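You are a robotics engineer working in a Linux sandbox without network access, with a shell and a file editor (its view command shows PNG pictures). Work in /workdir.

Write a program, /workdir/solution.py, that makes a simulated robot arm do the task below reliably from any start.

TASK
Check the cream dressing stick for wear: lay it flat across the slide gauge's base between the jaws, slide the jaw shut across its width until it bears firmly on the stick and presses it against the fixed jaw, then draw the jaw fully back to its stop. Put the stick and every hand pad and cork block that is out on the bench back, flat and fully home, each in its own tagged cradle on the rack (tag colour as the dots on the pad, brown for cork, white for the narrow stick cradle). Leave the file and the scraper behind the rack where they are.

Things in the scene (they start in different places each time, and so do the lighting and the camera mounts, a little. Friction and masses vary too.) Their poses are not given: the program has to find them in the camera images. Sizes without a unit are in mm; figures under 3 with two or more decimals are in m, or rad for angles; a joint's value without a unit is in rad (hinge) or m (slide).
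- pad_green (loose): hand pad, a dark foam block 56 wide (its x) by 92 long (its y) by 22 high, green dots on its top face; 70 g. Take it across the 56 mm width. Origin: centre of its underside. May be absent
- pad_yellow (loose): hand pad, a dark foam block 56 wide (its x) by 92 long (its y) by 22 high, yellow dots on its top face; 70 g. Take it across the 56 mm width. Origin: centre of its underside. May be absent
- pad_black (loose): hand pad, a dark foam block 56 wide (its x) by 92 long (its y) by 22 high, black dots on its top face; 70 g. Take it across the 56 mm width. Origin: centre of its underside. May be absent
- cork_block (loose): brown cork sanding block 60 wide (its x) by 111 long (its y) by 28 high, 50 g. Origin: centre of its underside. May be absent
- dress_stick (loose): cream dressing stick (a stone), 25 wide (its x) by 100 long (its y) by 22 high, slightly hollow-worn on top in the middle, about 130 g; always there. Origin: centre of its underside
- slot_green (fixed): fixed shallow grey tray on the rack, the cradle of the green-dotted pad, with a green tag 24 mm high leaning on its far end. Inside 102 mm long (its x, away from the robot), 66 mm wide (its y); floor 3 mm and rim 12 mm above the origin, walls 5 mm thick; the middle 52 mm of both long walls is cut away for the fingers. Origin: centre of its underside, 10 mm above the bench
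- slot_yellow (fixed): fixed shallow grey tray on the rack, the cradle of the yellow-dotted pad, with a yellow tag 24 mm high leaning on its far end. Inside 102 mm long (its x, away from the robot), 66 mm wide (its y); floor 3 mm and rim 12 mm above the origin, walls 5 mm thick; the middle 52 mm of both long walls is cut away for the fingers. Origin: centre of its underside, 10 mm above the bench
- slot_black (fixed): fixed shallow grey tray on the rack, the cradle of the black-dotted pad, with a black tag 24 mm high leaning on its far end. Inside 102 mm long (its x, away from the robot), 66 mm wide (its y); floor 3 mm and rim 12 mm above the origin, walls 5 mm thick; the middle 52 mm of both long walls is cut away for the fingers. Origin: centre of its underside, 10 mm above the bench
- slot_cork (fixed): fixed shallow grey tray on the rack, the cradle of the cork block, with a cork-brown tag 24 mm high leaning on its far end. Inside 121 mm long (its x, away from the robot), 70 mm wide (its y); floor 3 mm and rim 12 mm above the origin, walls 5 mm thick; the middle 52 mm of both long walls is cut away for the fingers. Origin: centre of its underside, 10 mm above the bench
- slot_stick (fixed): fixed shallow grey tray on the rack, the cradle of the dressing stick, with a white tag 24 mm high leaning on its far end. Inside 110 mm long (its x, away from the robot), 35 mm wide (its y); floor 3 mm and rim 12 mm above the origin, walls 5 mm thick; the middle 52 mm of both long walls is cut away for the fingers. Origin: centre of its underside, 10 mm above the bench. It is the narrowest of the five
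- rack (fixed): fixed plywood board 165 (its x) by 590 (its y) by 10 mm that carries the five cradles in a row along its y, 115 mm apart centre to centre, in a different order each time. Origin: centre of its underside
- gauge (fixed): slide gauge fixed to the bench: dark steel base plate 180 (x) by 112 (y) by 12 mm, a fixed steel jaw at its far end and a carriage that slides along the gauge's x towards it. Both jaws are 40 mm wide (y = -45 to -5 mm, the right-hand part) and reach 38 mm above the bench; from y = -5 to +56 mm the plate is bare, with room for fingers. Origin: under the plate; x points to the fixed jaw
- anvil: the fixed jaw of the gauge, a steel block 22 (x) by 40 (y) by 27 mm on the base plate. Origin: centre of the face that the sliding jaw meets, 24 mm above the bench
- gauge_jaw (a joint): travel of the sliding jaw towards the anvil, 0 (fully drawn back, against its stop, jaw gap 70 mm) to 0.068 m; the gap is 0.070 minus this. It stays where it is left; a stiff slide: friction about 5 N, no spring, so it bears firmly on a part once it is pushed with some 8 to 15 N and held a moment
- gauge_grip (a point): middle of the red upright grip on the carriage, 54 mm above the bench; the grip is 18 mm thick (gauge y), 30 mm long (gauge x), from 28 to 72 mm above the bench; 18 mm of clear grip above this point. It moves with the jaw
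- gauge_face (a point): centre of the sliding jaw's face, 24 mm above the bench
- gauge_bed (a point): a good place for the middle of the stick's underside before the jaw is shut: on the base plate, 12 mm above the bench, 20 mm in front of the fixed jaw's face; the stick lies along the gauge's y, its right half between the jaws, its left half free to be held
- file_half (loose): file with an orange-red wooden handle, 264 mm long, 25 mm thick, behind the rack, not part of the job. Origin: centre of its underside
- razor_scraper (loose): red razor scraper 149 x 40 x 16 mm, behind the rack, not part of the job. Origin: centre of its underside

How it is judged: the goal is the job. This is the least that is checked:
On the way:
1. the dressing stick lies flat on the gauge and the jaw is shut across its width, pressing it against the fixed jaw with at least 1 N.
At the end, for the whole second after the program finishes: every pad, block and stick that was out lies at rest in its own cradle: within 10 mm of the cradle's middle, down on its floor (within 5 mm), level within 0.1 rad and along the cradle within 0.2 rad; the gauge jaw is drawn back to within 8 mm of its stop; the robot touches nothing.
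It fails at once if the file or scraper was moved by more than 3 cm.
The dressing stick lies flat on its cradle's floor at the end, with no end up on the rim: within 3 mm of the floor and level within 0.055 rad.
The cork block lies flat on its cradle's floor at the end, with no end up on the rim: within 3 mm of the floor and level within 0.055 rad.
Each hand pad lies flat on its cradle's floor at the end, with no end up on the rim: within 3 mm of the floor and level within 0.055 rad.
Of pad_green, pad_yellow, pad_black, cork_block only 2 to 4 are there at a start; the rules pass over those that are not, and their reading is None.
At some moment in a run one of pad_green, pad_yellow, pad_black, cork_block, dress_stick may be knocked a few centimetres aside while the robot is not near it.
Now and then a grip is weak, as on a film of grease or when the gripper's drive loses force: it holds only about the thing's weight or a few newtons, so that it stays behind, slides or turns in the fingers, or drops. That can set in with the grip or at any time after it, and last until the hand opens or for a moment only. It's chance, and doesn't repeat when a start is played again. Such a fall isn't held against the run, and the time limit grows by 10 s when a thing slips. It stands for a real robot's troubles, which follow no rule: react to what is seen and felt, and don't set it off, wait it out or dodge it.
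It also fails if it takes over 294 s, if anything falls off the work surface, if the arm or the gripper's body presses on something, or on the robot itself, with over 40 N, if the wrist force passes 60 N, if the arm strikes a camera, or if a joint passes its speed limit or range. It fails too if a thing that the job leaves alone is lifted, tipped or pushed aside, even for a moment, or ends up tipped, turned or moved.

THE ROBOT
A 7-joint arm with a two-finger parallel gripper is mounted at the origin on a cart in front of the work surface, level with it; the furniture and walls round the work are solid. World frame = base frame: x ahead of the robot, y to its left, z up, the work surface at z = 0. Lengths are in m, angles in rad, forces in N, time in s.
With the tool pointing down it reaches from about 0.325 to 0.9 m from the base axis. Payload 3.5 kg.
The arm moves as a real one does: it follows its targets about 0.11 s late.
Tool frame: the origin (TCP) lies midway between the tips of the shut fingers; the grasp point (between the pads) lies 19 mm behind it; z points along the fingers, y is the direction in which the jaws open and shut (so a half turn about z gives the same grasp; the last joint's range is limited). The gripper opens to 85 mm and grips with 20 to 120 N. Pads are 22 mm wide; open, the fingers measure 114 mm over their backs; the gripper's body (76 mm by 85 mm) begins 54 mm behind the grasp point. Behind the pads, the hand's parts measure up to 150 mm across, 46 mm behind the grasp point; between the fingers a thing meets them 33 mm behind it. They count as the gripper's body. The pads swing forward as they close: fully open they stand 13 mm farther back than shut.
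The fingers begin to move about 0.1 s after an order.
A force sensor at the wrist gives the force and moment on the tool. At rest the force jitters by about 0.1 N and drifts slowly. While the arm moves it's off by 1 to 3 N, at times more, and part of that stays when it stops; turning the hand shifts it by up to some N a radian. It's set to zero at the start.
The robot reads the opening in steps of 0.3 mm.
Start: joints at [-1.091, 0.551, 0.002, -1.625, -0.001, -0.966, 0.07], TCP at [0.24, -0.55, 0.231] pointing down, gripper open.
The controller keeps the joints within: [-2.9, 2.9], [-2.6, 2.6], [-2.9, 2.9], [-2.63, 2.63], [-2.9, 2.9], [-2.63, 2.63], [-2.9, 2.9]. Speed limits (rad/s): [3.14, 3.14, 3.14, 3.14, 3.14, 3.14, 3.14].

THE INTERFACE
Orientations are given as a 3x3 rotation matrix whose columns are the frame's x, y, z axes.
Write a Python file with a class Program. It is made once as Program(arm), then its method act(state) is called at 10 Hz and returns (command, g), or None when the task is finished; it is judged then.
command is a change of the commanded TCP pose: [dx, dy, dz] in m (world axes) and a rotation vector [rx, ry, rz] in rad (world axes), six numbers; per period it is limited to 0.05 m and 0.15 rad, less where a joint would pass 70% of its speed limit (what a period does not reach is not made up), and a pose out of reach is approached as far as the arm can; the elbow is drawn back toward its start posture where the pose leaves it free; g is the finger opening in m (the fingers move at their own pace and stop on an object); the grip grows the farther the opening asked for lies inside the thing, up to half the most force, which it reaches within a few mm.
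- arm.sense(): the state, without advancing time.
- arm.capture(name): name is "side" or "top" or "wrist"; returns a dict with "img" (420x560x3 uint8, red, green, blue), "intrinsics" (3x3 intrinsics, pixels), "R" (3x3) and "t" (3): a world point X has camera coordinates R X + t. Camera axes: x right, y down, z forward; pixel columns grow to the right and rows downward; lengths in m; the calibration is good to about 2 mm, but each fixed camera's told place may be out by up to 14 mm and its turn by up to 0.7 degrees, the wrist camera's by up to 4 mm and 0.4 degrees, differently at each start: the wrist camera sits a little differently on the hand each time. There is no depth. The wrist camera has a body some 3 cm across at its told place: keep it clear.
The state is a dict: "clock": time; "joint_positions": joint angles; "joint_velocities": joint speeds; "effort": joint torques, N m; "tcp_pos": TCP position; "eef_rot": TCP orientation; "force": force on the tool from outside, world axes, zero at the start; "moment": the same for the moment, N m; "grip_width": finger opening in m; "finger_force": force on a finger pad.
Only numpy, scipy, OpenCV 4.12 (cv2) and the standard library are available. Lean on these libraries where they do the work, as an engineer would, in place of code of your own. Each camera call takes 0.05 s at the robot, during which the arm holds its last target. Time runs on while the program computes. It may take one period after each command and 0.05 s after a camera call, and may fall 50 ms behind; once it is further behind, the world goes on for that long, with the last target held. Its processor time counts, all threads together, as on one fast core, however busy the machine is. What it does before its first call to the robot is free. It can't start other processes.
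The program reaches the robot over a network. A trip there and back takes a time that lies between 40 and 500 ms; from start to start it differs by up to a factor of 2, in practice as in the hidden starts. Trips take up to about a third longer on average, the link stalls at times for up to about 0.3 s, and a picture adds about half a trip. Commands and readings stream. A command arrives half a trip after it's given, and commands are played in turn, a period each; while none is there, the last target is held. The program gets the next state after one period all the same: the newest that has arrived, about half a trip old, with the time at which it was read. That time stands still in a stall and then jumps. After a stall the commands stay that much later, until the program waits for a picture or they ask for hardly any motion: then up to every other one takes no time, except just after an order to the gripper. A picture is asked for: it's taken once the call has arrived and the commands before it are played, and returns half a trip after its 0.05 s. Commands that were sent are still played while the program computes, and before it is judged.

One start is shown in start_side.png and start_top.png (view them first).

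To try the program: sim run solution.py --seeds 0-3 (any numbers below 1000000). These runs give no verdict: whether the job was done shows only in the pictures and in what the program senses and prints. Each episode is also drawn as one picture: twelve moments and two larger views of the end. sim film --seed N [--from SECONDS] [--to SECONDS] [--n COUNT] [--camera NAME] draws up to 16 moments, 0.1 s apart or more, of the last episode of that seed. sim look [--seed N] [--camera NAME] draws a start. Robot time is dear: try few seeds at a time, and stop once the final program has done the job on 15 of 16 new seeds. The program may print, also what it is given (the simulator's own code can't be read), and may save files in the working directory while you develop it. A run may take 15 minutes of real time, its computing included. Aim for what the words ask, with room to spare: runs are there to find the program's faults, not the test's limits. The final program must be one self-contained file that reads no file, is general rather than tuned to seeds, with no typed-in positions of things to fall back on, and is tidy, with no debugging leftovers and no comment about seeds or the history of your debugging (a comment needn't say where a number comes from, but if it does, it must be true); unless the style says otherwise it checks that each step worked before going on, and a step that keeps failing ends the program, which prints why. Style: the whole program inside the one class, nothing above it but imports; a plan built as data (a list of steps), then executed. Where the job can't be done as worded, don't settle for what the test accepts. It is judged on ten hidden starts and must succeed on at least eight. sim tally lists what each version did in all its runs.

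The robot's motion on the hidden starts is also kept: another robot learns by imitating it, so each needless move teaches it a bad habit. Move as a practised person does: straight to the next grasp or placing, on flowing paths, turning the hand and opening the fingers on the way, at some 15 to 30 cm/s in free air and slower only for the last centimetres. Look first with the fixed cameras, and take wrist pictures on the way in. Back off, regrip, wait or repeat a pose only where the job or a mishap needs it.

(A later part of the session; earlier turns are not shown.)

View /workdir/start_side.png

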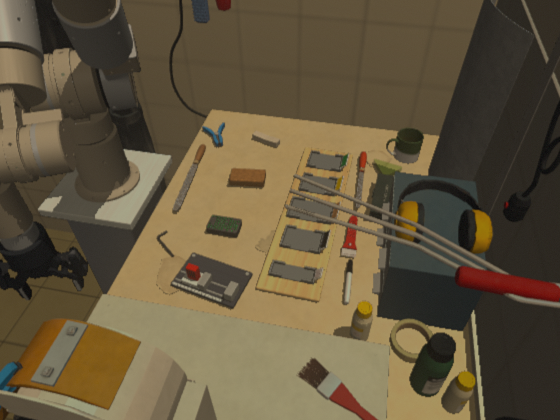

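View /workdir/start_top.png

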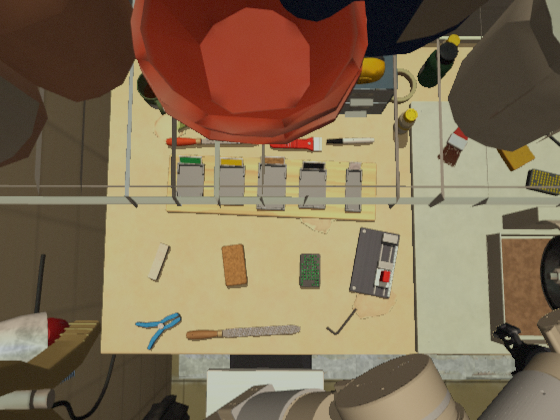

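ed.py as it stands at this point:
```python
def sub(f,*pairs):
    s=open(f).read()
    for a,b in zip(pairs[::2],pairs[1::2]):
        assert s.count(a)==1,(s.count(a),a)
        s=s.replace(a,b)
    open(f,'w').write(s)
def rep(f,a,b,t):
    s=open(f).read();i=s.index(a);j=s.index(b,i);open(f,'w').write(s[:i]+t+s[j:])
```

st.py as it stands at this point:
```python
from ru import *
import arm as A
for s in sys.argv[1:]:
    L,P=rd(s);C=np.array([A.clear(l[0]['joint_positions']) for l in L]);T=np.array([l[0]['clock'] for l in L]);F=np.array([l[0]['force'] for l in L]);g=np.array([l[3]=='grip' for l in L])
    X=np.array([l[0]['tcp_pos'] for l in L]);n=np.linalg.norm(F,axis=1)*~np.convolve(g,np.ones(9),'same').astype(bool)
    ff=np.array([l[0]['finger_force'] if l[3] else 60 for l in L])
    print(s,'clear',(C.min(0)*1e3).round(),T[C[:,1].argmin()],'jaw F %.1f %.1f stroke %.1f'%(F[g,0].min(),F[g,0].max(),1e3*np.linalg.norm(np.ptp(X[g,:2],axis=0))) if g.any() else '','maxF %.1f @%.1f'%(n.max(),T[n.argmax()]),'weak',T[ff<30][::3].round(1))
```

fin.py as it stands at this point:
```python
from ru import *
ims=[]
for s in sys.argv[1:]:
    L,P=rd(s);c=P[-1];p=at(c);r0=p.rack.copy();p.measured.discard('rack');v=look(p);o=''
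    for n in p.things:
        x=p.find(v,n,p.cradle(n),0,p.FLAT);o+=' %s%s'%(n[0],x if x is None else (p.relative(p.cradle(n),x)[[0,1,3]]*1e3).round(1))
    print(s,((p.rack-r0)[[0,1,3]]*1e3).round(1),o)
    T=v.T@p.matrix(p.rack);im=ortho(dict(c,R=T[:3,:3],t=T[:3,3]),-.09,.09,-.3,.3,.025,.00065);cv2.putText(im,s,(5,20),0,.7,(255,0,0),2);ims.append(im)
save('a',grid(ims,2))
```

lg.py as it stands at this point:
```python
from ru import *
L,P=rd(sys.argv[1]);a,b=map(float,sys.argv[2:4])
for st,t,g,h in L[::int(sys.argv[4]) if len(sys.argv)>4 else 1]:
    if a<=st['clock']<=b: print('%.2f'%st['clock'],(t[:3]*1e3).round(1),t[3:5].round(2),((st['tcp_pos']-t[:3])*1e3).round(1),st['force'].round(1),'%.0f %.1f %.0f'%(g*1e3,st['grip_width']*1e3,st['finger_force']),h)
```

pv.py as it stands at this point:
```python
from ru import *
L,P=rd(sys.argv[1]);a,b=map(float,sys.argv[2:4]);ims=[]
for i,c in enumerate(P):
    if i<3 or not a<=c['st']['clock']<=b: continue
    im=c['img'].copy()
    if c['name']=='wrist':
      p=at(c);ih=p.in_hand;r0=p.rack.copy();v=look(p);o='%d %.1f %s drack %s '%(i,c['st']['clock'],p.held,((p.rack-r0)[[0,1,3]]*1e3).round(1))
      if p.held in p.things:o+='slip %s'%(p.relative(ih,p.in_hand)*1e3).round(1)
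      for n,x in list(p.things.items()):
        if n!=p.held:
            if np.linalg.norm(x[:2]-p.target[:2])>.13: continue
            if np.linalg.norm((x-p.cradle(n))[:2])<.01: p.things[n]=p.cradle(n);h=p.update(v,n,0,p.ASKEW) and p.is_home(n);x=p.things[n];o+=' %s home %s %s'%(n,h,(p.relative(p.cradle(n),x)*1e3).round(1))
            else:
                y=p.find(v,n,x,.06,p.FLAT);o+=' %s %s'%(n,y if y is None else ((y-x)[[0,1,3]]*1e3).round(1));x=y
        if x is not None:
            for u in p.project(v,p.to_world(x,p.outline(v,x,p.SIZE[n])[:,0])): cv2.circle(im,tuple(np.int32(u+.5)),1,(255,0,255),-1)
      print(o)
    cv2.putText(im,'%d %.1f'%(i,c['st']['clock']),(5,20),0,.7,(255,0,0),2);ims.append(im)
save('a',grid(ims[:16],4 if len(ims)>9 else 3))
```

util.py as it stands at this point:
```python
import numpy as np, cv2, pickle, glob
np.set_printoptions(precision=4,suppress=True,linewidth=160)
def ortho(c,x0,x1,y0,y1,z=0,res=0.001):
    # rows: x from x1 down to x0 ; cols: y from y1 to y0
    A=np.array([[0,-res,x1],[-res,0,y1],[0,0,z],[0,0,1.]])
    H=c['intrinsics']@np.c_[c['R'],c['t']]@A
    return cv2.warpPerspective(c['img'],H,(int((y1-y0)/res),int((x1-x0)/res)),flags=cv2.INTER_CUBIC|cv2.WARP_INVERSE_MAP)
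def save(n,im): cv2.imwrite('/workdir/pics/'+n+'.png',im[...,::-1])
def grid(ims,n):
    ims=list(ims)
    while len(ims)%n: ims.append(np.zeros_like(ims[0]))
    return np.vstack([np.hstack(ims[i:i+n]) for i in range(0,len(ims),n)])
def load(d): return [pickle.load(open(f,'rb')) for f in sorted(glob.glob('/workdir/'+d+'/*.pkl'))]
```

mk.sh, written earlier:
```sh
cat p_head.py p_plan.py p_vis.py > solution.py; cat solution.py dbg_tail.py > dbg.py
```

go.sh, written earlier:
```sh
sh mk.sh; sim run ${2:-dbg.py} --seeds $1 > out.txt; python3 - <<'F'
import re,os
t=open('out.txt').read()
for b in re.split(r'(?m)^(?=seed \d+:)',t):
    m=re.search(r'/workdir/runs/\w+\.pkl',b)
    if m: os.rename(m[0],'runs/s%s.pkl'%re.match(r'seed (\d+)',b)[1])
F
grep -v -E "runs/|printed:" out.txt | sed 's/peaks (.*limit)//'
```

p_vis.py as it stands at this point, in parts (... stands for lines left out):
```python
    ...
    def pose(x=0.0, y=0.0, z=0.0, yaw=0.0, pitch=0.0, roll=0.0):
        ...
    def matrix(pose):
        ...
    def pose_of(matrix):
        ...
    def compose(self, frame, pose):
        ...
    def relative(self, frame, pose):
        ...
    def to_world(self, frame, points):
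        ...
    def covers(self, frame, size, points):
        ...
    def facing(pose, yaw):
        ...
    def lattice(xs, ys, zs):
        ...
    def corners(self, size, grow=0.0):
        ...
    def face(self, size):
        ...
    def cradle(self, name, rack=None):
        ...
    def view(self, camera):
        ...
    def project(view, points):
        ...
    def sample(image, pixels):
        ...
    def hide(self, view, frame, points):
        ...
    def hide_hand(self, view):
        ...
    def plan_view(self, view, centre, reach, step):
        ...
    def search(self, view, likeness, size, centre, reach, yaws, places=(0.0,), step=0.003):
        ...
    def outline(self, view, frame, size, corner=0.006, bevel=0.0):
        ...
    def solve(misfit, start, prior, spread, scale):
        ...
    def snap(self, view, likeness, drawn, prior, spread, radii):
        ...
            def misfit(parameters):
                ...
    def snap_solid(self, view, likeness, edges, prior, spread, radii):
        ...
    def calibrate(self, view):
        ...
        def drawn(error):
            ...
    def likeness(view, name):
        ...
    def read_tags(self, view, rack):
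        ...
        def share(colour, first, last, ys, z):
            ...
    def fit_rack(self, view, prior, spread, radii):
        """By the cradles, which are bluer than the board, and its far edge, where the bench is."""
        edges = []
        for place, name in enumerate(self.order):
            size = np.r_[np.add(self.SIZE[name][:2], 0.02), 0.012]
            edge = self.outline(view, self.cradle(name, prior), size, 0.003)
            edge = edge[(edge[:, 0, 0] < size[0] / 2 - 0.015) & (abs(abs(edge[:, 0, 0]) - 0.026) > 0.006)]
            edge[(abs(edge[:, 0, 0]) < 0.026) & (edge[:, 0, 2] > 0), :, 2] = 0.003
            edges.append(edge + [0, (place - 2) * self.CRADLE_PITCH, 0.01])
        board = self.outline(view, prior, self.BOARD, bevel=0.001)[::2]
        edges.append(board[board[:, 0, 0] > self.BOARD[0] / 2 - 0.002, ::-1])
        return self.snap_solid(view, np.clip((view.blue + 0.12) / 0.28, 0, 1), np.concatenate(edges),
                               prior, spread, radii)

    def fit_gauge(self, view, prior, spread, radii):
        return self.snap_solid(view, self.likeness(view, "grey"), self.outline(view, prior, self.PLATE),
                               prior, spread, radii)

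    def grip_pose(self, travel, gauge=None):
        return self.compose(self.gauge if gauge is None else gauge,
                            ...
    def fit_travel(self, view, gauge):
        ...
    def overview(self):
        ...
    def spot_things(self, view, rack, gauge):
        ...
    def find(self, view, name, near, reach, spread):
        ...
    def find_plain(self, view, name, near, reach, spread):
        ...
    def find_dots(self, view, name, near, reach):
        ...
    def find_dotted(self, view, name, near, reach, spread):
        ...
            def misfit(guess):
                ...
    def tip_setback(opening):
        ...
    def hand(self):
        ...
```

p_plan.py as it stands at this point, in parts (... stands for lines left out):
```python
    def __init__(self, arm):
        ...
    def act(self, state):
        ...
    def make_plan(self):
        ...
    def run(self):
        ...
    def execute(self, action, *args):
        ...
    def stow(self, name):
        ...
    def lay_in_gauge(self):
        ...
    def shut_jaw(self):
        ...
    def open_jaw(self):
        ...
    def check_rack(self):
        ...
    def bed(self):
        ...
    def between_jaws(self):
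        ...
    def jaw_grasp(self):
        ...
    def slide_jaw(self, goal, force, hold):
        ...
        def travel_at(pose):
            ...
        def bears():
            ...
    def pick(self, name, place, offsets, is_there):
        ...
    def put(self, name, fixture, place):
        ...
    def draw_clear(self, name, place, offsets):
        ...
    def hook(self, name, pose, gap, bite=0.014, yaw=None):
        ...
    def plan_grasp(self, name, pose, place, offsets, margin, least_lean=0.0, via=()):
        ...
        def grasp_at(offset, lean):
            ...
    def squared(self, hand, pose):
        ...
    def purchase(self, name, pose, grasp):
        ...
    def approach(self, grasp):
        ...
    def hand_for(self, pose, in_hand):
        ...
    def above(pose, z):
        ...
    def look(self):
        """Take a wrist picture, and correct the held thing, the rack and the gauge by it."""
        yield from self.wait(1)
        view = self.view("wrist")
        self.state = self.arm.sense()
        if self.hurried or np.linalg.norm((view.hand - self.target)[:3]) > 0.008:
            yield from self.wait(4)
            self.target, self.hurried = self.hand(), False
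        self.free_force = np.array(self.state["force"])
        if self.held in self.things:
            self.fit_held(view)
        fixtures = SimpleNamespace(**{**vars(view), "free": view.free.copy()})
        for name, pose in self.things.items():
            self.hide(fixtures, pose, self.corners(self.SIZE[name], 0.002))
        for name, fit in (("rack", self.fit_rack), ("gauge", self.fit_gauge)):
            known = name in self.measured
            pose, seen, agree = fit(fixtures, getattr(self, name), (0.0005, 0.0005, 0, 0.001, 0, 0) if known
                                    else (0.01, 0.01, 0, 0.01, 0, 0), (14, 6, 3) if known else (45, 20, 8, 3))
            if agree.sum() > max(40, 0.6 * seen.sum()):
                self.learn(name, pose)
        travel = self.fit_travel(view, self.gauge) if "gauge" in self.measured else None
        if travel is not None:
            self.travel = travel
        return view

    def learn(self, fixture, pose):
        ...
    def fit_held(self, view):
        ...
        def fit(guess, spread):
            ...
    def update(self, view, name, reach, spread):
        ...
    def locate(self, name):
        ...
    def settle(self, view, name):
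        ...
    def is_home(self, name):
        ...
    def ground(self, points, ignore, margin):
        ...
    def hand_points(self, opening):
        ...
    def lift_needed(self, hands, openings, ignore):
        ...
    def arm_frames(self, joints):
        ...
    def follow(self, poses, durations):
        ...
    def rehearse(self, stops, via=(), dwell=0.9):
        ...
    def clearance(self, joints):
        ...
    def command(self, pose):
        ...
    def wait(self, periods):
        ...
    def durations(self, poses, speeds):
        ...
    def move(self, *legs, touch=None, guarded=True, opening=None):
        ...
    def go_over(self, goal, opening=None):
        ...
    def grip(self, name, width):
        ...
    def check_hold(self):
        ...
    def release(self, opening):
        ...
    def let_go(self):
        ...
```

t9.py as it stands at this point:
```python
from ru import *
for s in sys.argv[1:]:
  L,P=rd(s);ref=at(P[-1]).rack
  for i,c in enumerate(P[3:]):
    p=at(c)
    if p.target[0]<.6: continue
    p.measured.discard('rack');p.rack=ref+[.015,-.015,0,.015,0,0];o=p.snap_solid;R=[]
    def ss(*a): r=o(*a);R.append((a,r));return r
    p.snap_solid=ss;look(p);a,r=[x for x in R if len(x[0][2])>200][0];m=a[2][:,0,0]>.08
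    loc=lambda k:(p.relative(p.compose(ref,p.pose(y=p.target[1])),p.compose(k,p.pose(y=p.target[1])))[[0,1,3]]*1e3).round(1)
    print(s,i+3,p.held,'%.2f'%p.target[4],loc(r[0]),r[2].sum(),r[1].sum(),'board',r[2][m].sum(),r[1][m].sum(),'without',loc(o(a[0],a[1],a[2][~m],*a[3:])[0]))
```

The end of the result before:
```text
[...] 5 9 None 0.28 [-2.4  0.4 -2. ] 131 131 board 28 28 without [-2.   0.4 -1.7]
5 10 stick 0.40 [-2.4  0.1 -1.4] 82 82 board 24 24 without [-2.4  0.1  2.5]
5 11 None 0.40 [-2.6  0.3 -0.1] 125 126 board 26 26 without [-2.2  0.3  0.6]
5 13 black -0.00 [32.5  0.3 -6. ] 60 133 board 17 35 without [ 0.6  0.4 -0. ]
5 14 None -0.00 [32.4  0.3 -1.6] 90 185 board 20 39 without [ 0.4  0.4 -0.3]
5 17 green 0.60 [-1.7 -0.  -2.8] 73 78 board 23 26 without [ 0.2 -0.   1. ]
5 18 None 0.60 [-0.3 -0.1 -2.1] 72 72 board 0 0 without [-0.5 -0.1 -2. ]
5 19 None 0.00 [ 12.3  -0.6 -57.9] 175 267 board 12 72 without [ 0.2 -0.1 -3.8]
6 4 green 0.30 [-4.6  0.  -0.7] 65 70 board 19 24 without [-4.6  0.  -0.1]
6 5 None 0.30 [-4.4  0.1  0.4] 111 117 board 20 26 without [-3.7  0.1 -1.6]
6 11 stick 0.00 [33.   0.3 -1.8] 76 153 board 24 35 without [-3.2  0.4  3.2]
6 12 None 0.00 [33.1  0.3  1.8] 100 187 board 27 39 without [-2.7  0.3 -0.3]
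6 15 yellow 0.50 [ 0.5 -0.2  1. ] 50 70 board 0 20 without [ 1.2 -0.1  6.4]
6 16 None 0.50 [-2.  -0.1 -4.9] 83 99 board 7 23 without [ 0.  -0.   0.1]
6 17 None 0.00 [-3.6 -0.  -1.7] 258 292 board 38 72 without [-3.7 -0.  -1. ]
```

```bash
cd /workdir; export OMP_NUM_THREADS=1; python3 - <<'E'
from ed import *
rep('p_vis.py',"        board = self.outline","    def fit_gauge",'''        bluish = np.clip((view.blue + 0.12) / 0.28, 0, 1)
        pose = self.snap_solid(view, bluish, np.concatenate(edges), prior, spread, radii)[0]
        board = self.outline(view, pose, self.BOARD)[::2]
        edges.append(board[board[:, 0, 0] > self.BOARD[0] / 2 - 0.002, ::-1])
        return self.snap_solid(view, bluish, np.concatenate(edges), pose, spread, radii[-2:])

''')
sub('p_plan.py','(14, 6, 3)','(16, 8, 3)','max(40, 0.6','max(28, 0.6')
E
sh mk.sh; sed -i "s/p.measured.discard('rack');p.rack=ref+\[.015,-.015,0,.015,0,0\];//; s/a,r=\[x for x in R if len(x\[0\]\[2\])>200\]\[0\]/a,r=[x for x in R if len(x[0][2])>200][1]/" t9.py; python3 t9.py 0 7 8 6 | cut -d w -f1-2 | cut -c1-70
cat > inj_tail.py <<'E'
_B2=Program
class Program(_B2):
    """test only: lets things fall at random moments of a carry"""
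    def act(s,st):
        r=super().act(st)
        if not hasattr(s,'_rng'): s._rng=np.random.default_rng(int(abs(s.rack[1])*1e7));s._n=0;s._k={};s._open=0;s._at=None
        if r is None: return r
        if s.held in s.things:
            if s._n==0: s._at=s._rng.integers(8,30) if s._k.get(s.held,0)<(2 if s.held=='stick' else 1) and s._rng.random()<.75 else None
            s._n+=1
            if s._n==s._at: s._open=2;s._k[s.held]=s._k.get(s.held,0)+1;print('  inject',s.held,round(st['clock'],1),s.target[:3].round(2))
        else: s._n=0
        if s._open: s._open-=1;return r[0],r[1]+.016
        return r
E
echo 'cat dbg.py inj_tail.py > inj.py' >> mk.sh; sh go.sh 9-12 inj.py; python3 st.py 9 10 11 12; python3 fin.py 9 10 11 12
```

```text
0 4 black -0.00 [-0.2  0.1 -1.4] 54 56 board 23 25 without [-5.   0.2 
0 5 None -0.00 [-0.3  0.1 -2.2] 95 97 board 26 28 without [ 0.3  0.  -
0 7 yellow 0.56 [-2.  -0.2  0.2] 117 128 board 18 27 
0 8 None 0.56 [-2.2 -0.3 -1.2] 152 163 board 26 31 without [-0.4 -0.3 
0 11 cork 0.56 [-3.5 -0.3  0.6] 75 77 board 20 22 without [-0.8 -0.3 -
0 12 None 0.56 [-3.4 -0.   0.4] 95 96 board 23 23 without [-1.3 -0.  -
0 18 stick -0.00 [-1.9 -0.2 -0.2] 65 79 board 23 37 without [ 0.6 -0.2
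0 19 None -0.00 [-2.  -0.  -1.2] 116 131 board 26 41 without [-0.5 -0.
0 20 None 0.00 [-1.6  0.6 -0.6] 260 266 board 66 72 without [-1.1  0.6
7 4 black 0.15 [-1.4  0.1  0.2] 89 105 board 19 35 without [-0.4  0.1 
7 5 None 0.15 [-1.4  0.2 -0.9] 137 156 board 23 41 without [-0.6  0.2 
7 7 yellow 0.50 [-2.8  0.1  0.4] 52 55 board 20 23 
7 8 None 0.50 [-2.8  0.1  0.7] 76 80 board 20 24 without [-1.4  0.1 -0
7 14 stick -0.00 [-0.8 -0.   0.6] 102 122 board 17 37 without [-0.4  0
7 15 None -0.00 [-0.7  0.  -0.2] 141 160 board 21 40 without [-0.1  0.
7 16 None 0.00 [-1.7 -0.5 -0.7] 277 292 board 57 72 without [-1.1 -0.6
8 4 yellow 0.15 [-3.6 -0.1 -1.3] 86 105 board 22 36 
8 5 None 0.15 [-3.8 -0.2 -1.6] 155 167 board 29 41 without [-3.  -0.2 
8 10 stick -0.00 [-3.1 -0.1 -2.1] 98 106 board 29 37 without [-2.9 -0.
8 11 None -0.00 [-3.  -0.  -2.2] 138 148 board 31 41 without [-2.9 -0.
8 14 black 0.40 [-1.8 -0.1 -2. ] 54 68 board 15 21 without [ 0.6 -0.1 
8 15 None 0.40 [-1.8 -0.1 -2.5] 106 112 board 18 24 without [ 0.4 -0.1
8 18 green 0.50 [-0.2  0.2  0.2] 26 50 board 0 23 without [-0.2  0.2  
8 19 None 0.50 [-0.8  0.   0.5] 45 70 board 0 24 without [-0.8  0.   0
8 20 None 0.00 [-3.3 -1.  -3.4] 271 286 board 57 72 without [-2.9 -1. 
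6 4 green 0.30 [-5.1  0.1  0.1] 65 70 board 19 24 without [-4.2  0.  -
6 5 None 0.30 [-4.8  0.1 -0.8] 112 118 board 20 26 without [-3.7  0.  
6 11 stick 0.00 [-3.1  0.4 -1.3] 78 106 board 9 37 without [-3.1  0.4 
6 12 None 0.00 [-3.1  0.3 -1.3] 126 159 board 10 43 without [-2.7  0.3
6 15 yellow 0.50 [ 0.2 -0.1  0.5] 50 70 board 0 20 
6 16 None 0.50 [-2.  -0.1 -1.7] 86 101 board 8 23 without [-0.1 -0.  -
6 17 None 0.00 [-3.7  0.  -1.9] 262 287 board 47 72 without [-3.4  0. 
seed 9: stopped at 55.03 s: the force at the wrist passed 60 N (55.03 s, 2.17 s of it while the program computed)
  : {'wrist_N': 62.35, 'joint_speed': 0.43}
    4.3 s, stow black: it is not in sight
    6.7 s, stow black: it is not in sight
    9.1 s, stow black: it is not in sight
    11.4 s, stow black: it is not in sight
      inject black 15.7 [0.58 0.04 0.06]
    16.2 s, stow black: it slipped from the fingers
      inject green 37.7 [ 0.66 -0.12  0.06]
    38.3 s, stow green: it slipped from the fingers
    55.0 s, lay_in_gauge: the hand struck something
seed 10: ran (83.12 s, 2.29 s of it while the program computed)
  : {'wrist_N': 37.85, 'joint_speed': 0.4}
      inject stick 6.5 [ 0.46 -0.27  0.06]
    7.0 s, lay_in_gauge: it slipped from the fingers
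      inject stick 10.2 [ 0.48 -0.3   0.06]
    10.9 s, lay_in_gauge: it slipped from the fingers
    11.0 s, lay_in_gauge: the hand struck something
    The jaw bears on the stick at a gap of about 26 mm.
      inject black 31.9 [ 0.66 -0.13  0.03]
      inject yellow 38.6 [ 0.55 -0.09  0.06]
    39.1 s, stow yellow: it slipped from the fingers
      inject cork 70.7 [0.63 0.21 0.06]
    71.2 s, stow cork: it slipped from the fingers
    Done: the stick is gauged and everything is in its cradle.
seed 11: stopped at 7.94 s: the force at the wrist passed 60 N (7.94 s, 0.28 s of it while the program computed)
  : {'wrist_N': 61.46, 'joint_speed': 0.2}
      inject green 7.3 [0.66 0.11 0.04]
seed 12: ran (22.28 s, 1.59 s of it while the program computed)
  : {'wrist_N': 8.87, 'joint_speed': 0.23}
      inject green 6.8 [0.59 0.14 0.06]
    7.3 s, stow green: it slipped from the fingers
    9.4 s, stow green: it is not in sight
    12.3 s, stow green: it is not in sight
    15.2 s, stow green: it is not in sight
    18.0 s, stow green: it is not in sight
    20.9 s, stow green: it is not in sight
    Giving up: stow green failed 6 times
seed 9 drawn, picture: /workdir/pics/film_39_9.png
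seed 10 drawn, picture: /workdir/pics/film_39_10.png
seed 11 drawn, picture: /workdir/pics/film_39_11.png
seed 12 drawn, picture: /workdir/pics/film_39_12.png
4 run
9 clear [ 86.  20.  94. 162.] 20.65  maxF 51.2 @55.0 weak [15.9 36.2 38.2]
10 clear [97. 14. 85. 99.] 69.75 jaw F -11.8 8.3 stroke 45.2 maxF 57.2 @11.0 weak [ 6.6 10.6 32.2 38.8 70.8]
11 clear [114.  31. 102. 169.] 6.8833  maxF 30.5 @7.8 weak [4.9 5.2 5.5 5.8 6.1 6.4 6.7 7.  7.4 7.7]
12 clear [105.  23.  79.  87.] 19.25  maxF 8.0 @5.2 weak [7.]
9 [0. 0. 0.]  cNone bNone yNone gNone sNone
10 [-0.1  0.1  0.2]  c[ 1.4 -1.  26.3] y[ 1.3 -0.8 -1.6] g[ 0.3 -0.2  0.3] b[ 0.8 -0.1  4. ] s[ 1.8  0.4 -1.5]
11 [ 1.3 -0.4 -9. ]  cNone gNone yNone bNone sNone
12 [0.7 0.2 0. ]  cNone yNone gNone bNone sNone
```

```bash
cd /workdir; python3 lg.py 11 4.6 8 2; python3 lg.py 11 7.5 8; python3 lg.py 10 10.1 11.3; python3 lg.py 9 54 56; python3 pv.py 11 0 9; cp pics/a.png pics/1.png; python3 pv.py 12 5 12.4; cp pics/a.png pics/2.png; python3 pv.py 9 0 6; cp pics/a.png pics/3.png;python3 pv.py 9 45.5 56; python3 -c "
from util import *
cv2.imwrite('pics/a.png',np.vstack([cv2.imread('pics/%s.png'%n)[:420] for n in '123a']))"
```

View /workdir/pics/a.png

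```text
4.78 [ 395.6 -130.2    9. ] [-0.03  0.15] [ 1.3 -0.  -7.9] [2.1 1.3 6.8] 48 55.0 65 green
4.98 [ 395.6 -130.2   32.7] [-0.03  0.15] [ -0.9   0.4 -27.9] [ 1.4 -0.1 -1.3] 48 56.2 13 green
5.18 [ 404.  -122.3   52.9] [-0.03  0.15] [ -8.4  -7.8 -27.1] [ 1.2  0.8 -0.8] 48 56.2 13 green
5.38 [435.5 -92.7  57.3] [-0.03  0.15] [-34.9 -33.9  -7.5] [ 0.7 -0.2 -0. ] 48 56.2 13 green
5.58 [473.3 -57.   57.3] [-0.03  0.15] [-47.6 -46.5   1. ] [ 1.  -0.5  0.1] 48 56.2 13 green
5.78 [511.2 -21.4  57.3] [-0.04  0.15] [-48.4 -45.9   0.5] [ 0.7 -0.5 -1. ] 48 56.2 13 green
5.98 [549.   14.3  57.3] [-0.04  0.15] [-48.8 -45.6   0.1] [ 0.9 -0.  -0.9] 48 56.2 13 green
6.18 [586.9  50.   57.3] [-0.04  0.15] [-49.5 -45.1  -0.3] [ 0.9  0.3 -0.6] 48 56.2 13 green
6.38 [624.7  85.6  57.3] [-0.05  0.15] [-49.9 -45.1  -0.7] [ 1.1 -0.3 -1.2] 48 56.2 13 green
6.58 [651.4 110.7  57.3] [-0.05  0.15] [-39.2 -34.5  -1.2] [ 1.3  0.8 -0.5] 48 56.2 13 green
6.78 [655.7 114.8  57.3] [-0.05  0.15] [-12.3  -7.8  -2.5] [ 2.   1.1 -1. ] 48 56.2 13 green
6.98 [656.1 114.7  55.8] [-0.05  0.15] [-2.4  0.9 -0.4] [ 1.8  0.5 -0.6] 48 56.2 13 green
7.33 [657.3 114.4  44. ] [-0.06  0.15] [-1.8  0.4 13.4] [ 1.1  0.4 -0.7] 48 56.2 13 green
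7.53 [657.7 114.3  28.3] [-0.06  0.15] [-0.2  0.2 21.1] [1.3 0.4 0.2] 48 60.7 0 green
7.72 [657.7 114.3  18.6] [-0.06  0.15] [ 0.3  0.1 13.6] [ 1.6  0.1 -0.4] 48 59.2 0 green
7.53 [657.7 114.3  28.3] [-0.06  0.15] [-0.2  0.2 21.1] [1.3 0.4 0.2] 48 60.7 0 green
7.62 [657.7 114.3  22.6] [-0.06  0.15] [ 0.   0.1 18.1] [1.  0.3 0.3] 48 64.0 0 green
7.72 [657.7 114.3  18.6] [-0.06  0.15] [ 0.3  0.1 13.6] [ 1.6  0.1 -0.4] 48 59.2 0 green
7.83 [657.7 114.3  30.5] [-0.06  0.15] [ 1.3 -1.7  0. ] [-1.8 -7.3 29.6] 48 48.2 14 green
10.15 [ 475.3 -295.5   59.6] [-1.5 -0. ] [-0.9 -0.1  1.7] [ 0.1 -0.6 -1.2] 17 23.6 60 stick
10.25 [ 475.4 -295.5   58. ] [-1.5 -0. ] [-0.6  0.3  2.1] [-0.1 -0.1 -1.5] 17 23.6 60 stick
10.47 [ 475.5 -295.5   53.5] [-1.5 -0. ] [0.1 0.9 6.4] [ 0.1  0.3 -1.2] 17 23.6 60 stick
10.56 [ 475.6 -295.6   46.1] [-1.5 -0. ] [ 0.1  0.8 13.3] [0.  0.2 0.1] 17 29.4 0 stick
10.67 [ 475.6 -295.6   37.4] [-1.5 -0. ] [ 0.8  0.  19.4] [ 0.1 -0.1  0.4] 17 32.9 0 stick
10.77 [ 475.6 -295.6   30.1] [-1.5 -0. ] [ 0.6  0.1 20. ] [ 0.  -0.3  0.8] 17 25.9 0 stick
10.87 [ 475.6 -295.6   32.4] [-1.5 -0. ] [0.2 0.2 8.8] [-0.5  0.2 -0. ] 17 17.1 0 None
10.97 [ 475.5 -295.5   32.8] [-1.5 -0. ] [-0.2  0.2  0.7] [ 0.1 10.3 56.3] 17 17.1 30 None
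11.07 [ 475.4 -295.4   33.1] [-1.5  0. ] [-0.   0.2  0.5] [-2.9  7.7 34.3] 17 17.1 17 None
11.17 [ 475.3 -295.3   33.4] [-1.5  0. ] [0.1 0.1 0.3] [-1.4  4.4 18.5] 17 17.1 9 None
11.27 [ 475.3 -295.3   33.5] [-1.5  0. ] [0.  0.1 0.3] [-1.1  3.6 16.3] 17 17.1 8 None
54.07 [363.8 223.7  75.8] [-1.52  0.68] [ 1.1 -7.7  4.4] [-0.4 -0.7 -1. ] 50 49.9 0 None
54.17 [362.9 233.1  70.7] [-1.52  0.68] [  2.2 -15.9   9.5] [-0.4 -0.9 -0.6] 50 49.9 0 None
54.27 [361.8 244.5  64.5] [-1.52  0.68] [  3.2 -23.4  13.6] [-0.5 -1.2 -1.3] 50 49.9 0 None
54.37 [360.7 255.3  58. ] [-1.52  0.68] [  3.4 -26.5  15.8] [-0.3 -1.  -1.1] 50 49.9 0 None
54.47 [360.  262.9  49.5] [-1.52  0.68] [  2.8 -23.5  18.5] [-0.1 -1.4 -0.7] 50 49.9 0 None
54.57 [359.6 266.8  38.8] [-1.52  0.68] [  1.8 -16.1  22.8] [-0.4 -0.3 -1.2] 50 49.9 0 None
54.67 [359.6 267.2  26.6] [-1.52  0.68] [ 0.1 -7.1 27.6] [-0.2  0.1 -0.8] 50 49.9 0 None
54.77 [359.6 265.7  17.7] [-1.52  0.68] [-0.5  0.1 27.1] [-0.8 -0.4 -1.2] 50 49.9 0 None
54.87 [359.9 261.1  13. ] [-1.53  0.68] [-1.2  7.8 20.5] [-0.4 -0.3 -1. ] 50 49.9 0 None
54.97 [359.5 263.3  15.9] [-1.52  0.68] [-1.1  6.6  8.8] [ -1.2 -21.   46.7] 50 49.9 25 None
3 2.9 None drack [ 7.9 -3.   0. ]  green [ -0.2   2.5 -30.4] stick [ 0.2  1.1 65.1]
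4 7.0 green drack [ 1.3 -0.4 -9. ] slip [ 0.3 -0.   0.   0.   0.   0. ]
4 8.0 None drack [-1.2  3.3 -7.2]  green None
5 9.3 None drack [ 0.8  0.2 -0.3] 
6 10.8 None drack [-0.7 -0.2 -0. ]  green None
7 12.1 None drack [ 0.8  0.2 -0.1] 
3 3.1 None drack [-1.5 -8.8  0. ]  black None yellow [  0.2   3.8 -24.5]
4 4.2 None drack [ 3.1  0.9 -7.5]  black None yellow [ -1.9   2.3 -27.2]
5 5.5 None drack [0. 0. 0.]  black None yellow [ -2.9   2.8 -26. ]
22 50.0 None drack [0. 0. 0.]  stick None
23 51.4 None drack [ 0.7 -1.9 -1. ]  stick None
24 53.4 None drack [0. 0. 0.]  cork None stick [-2.3 -1.3 -6. ]
```

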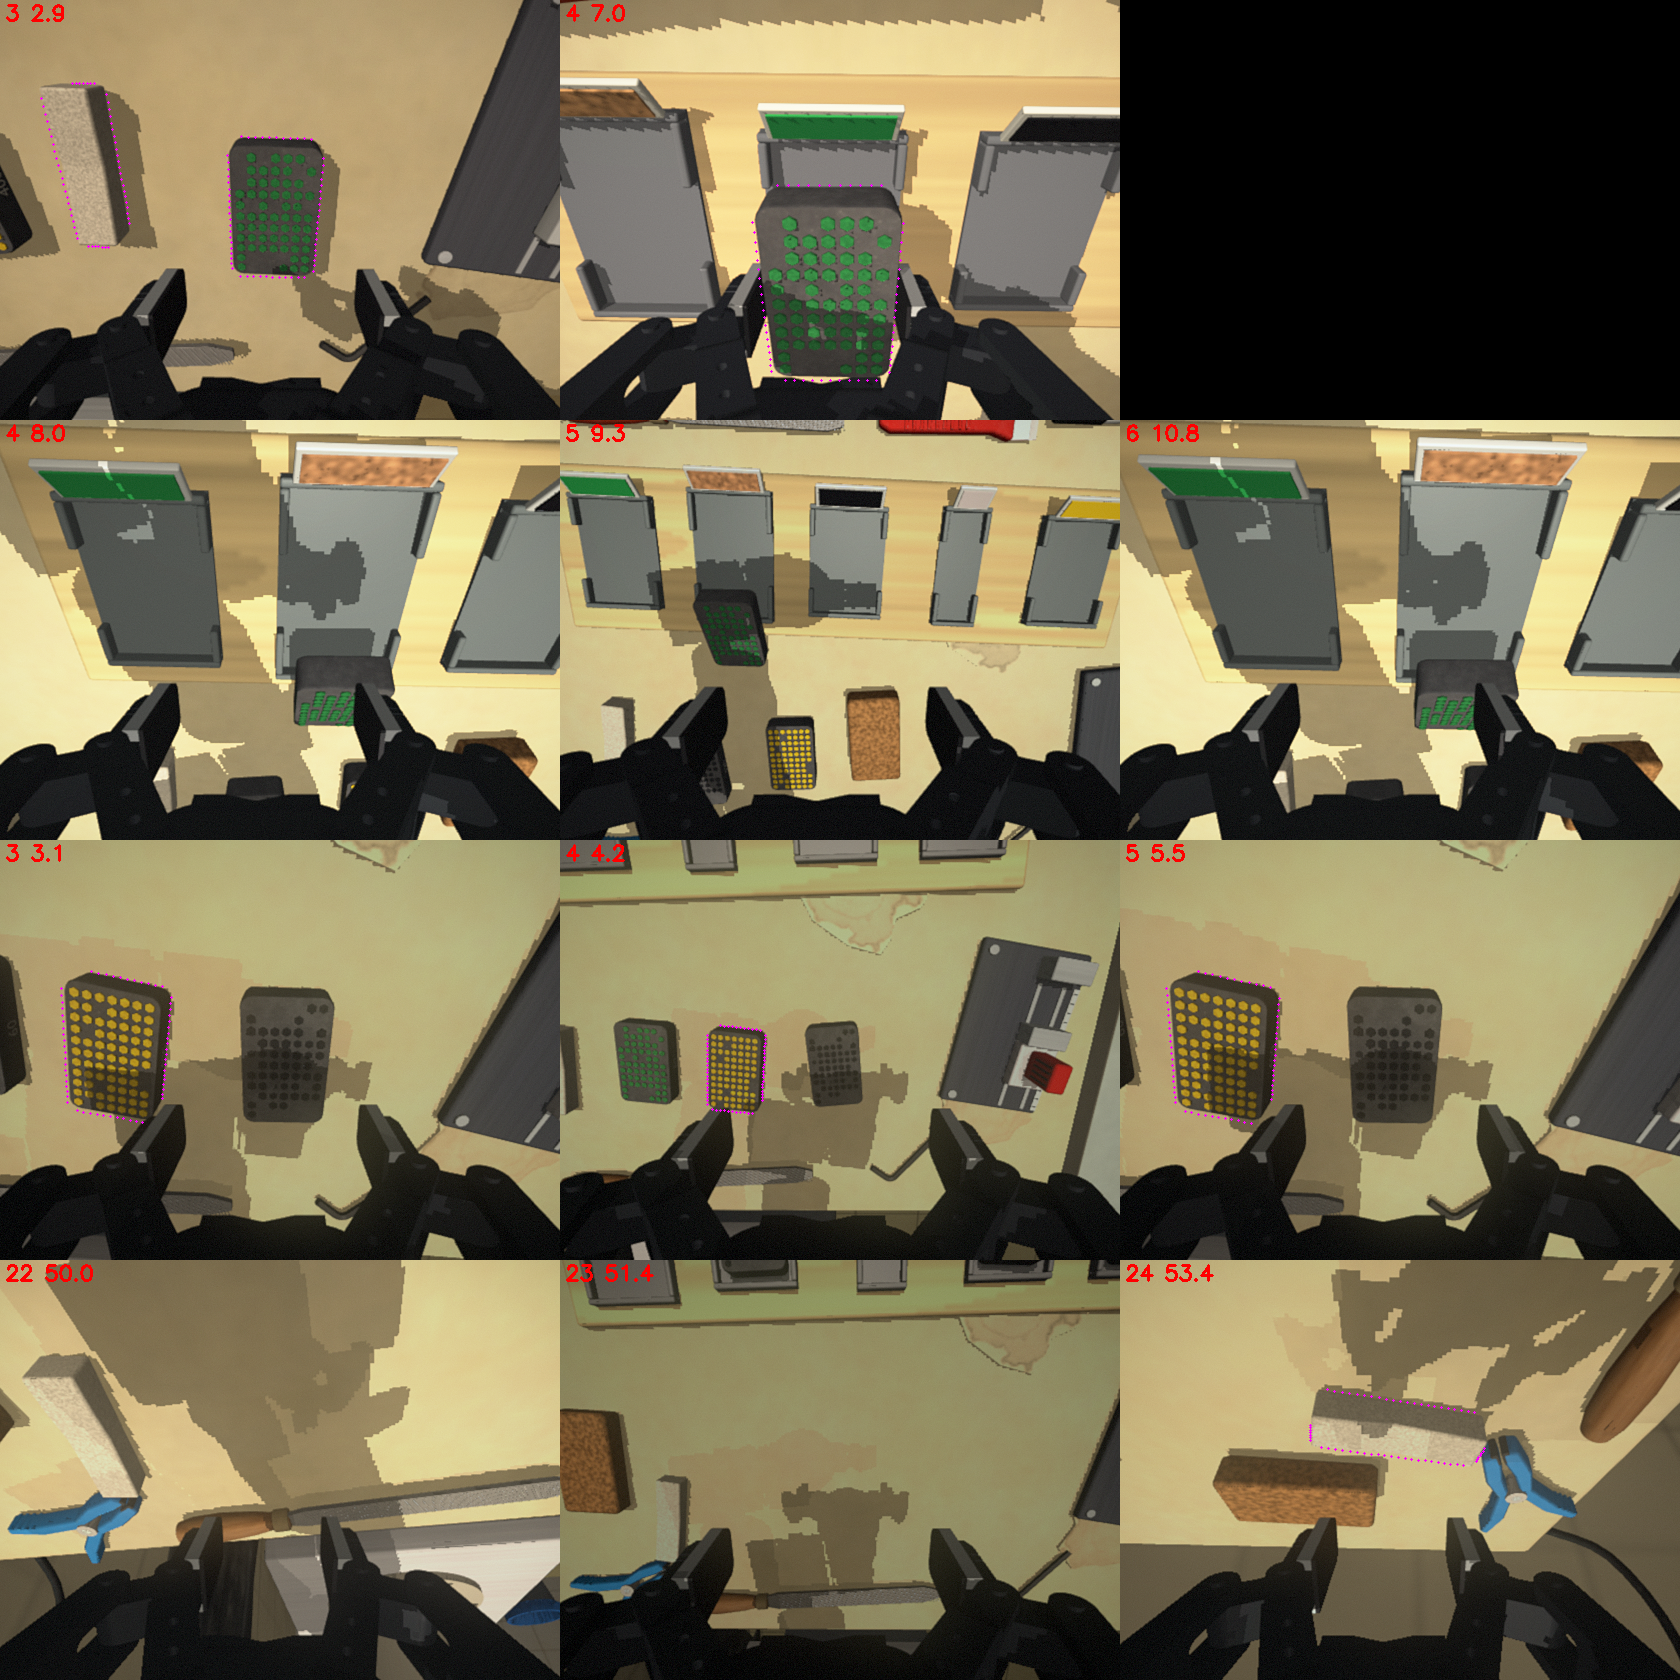

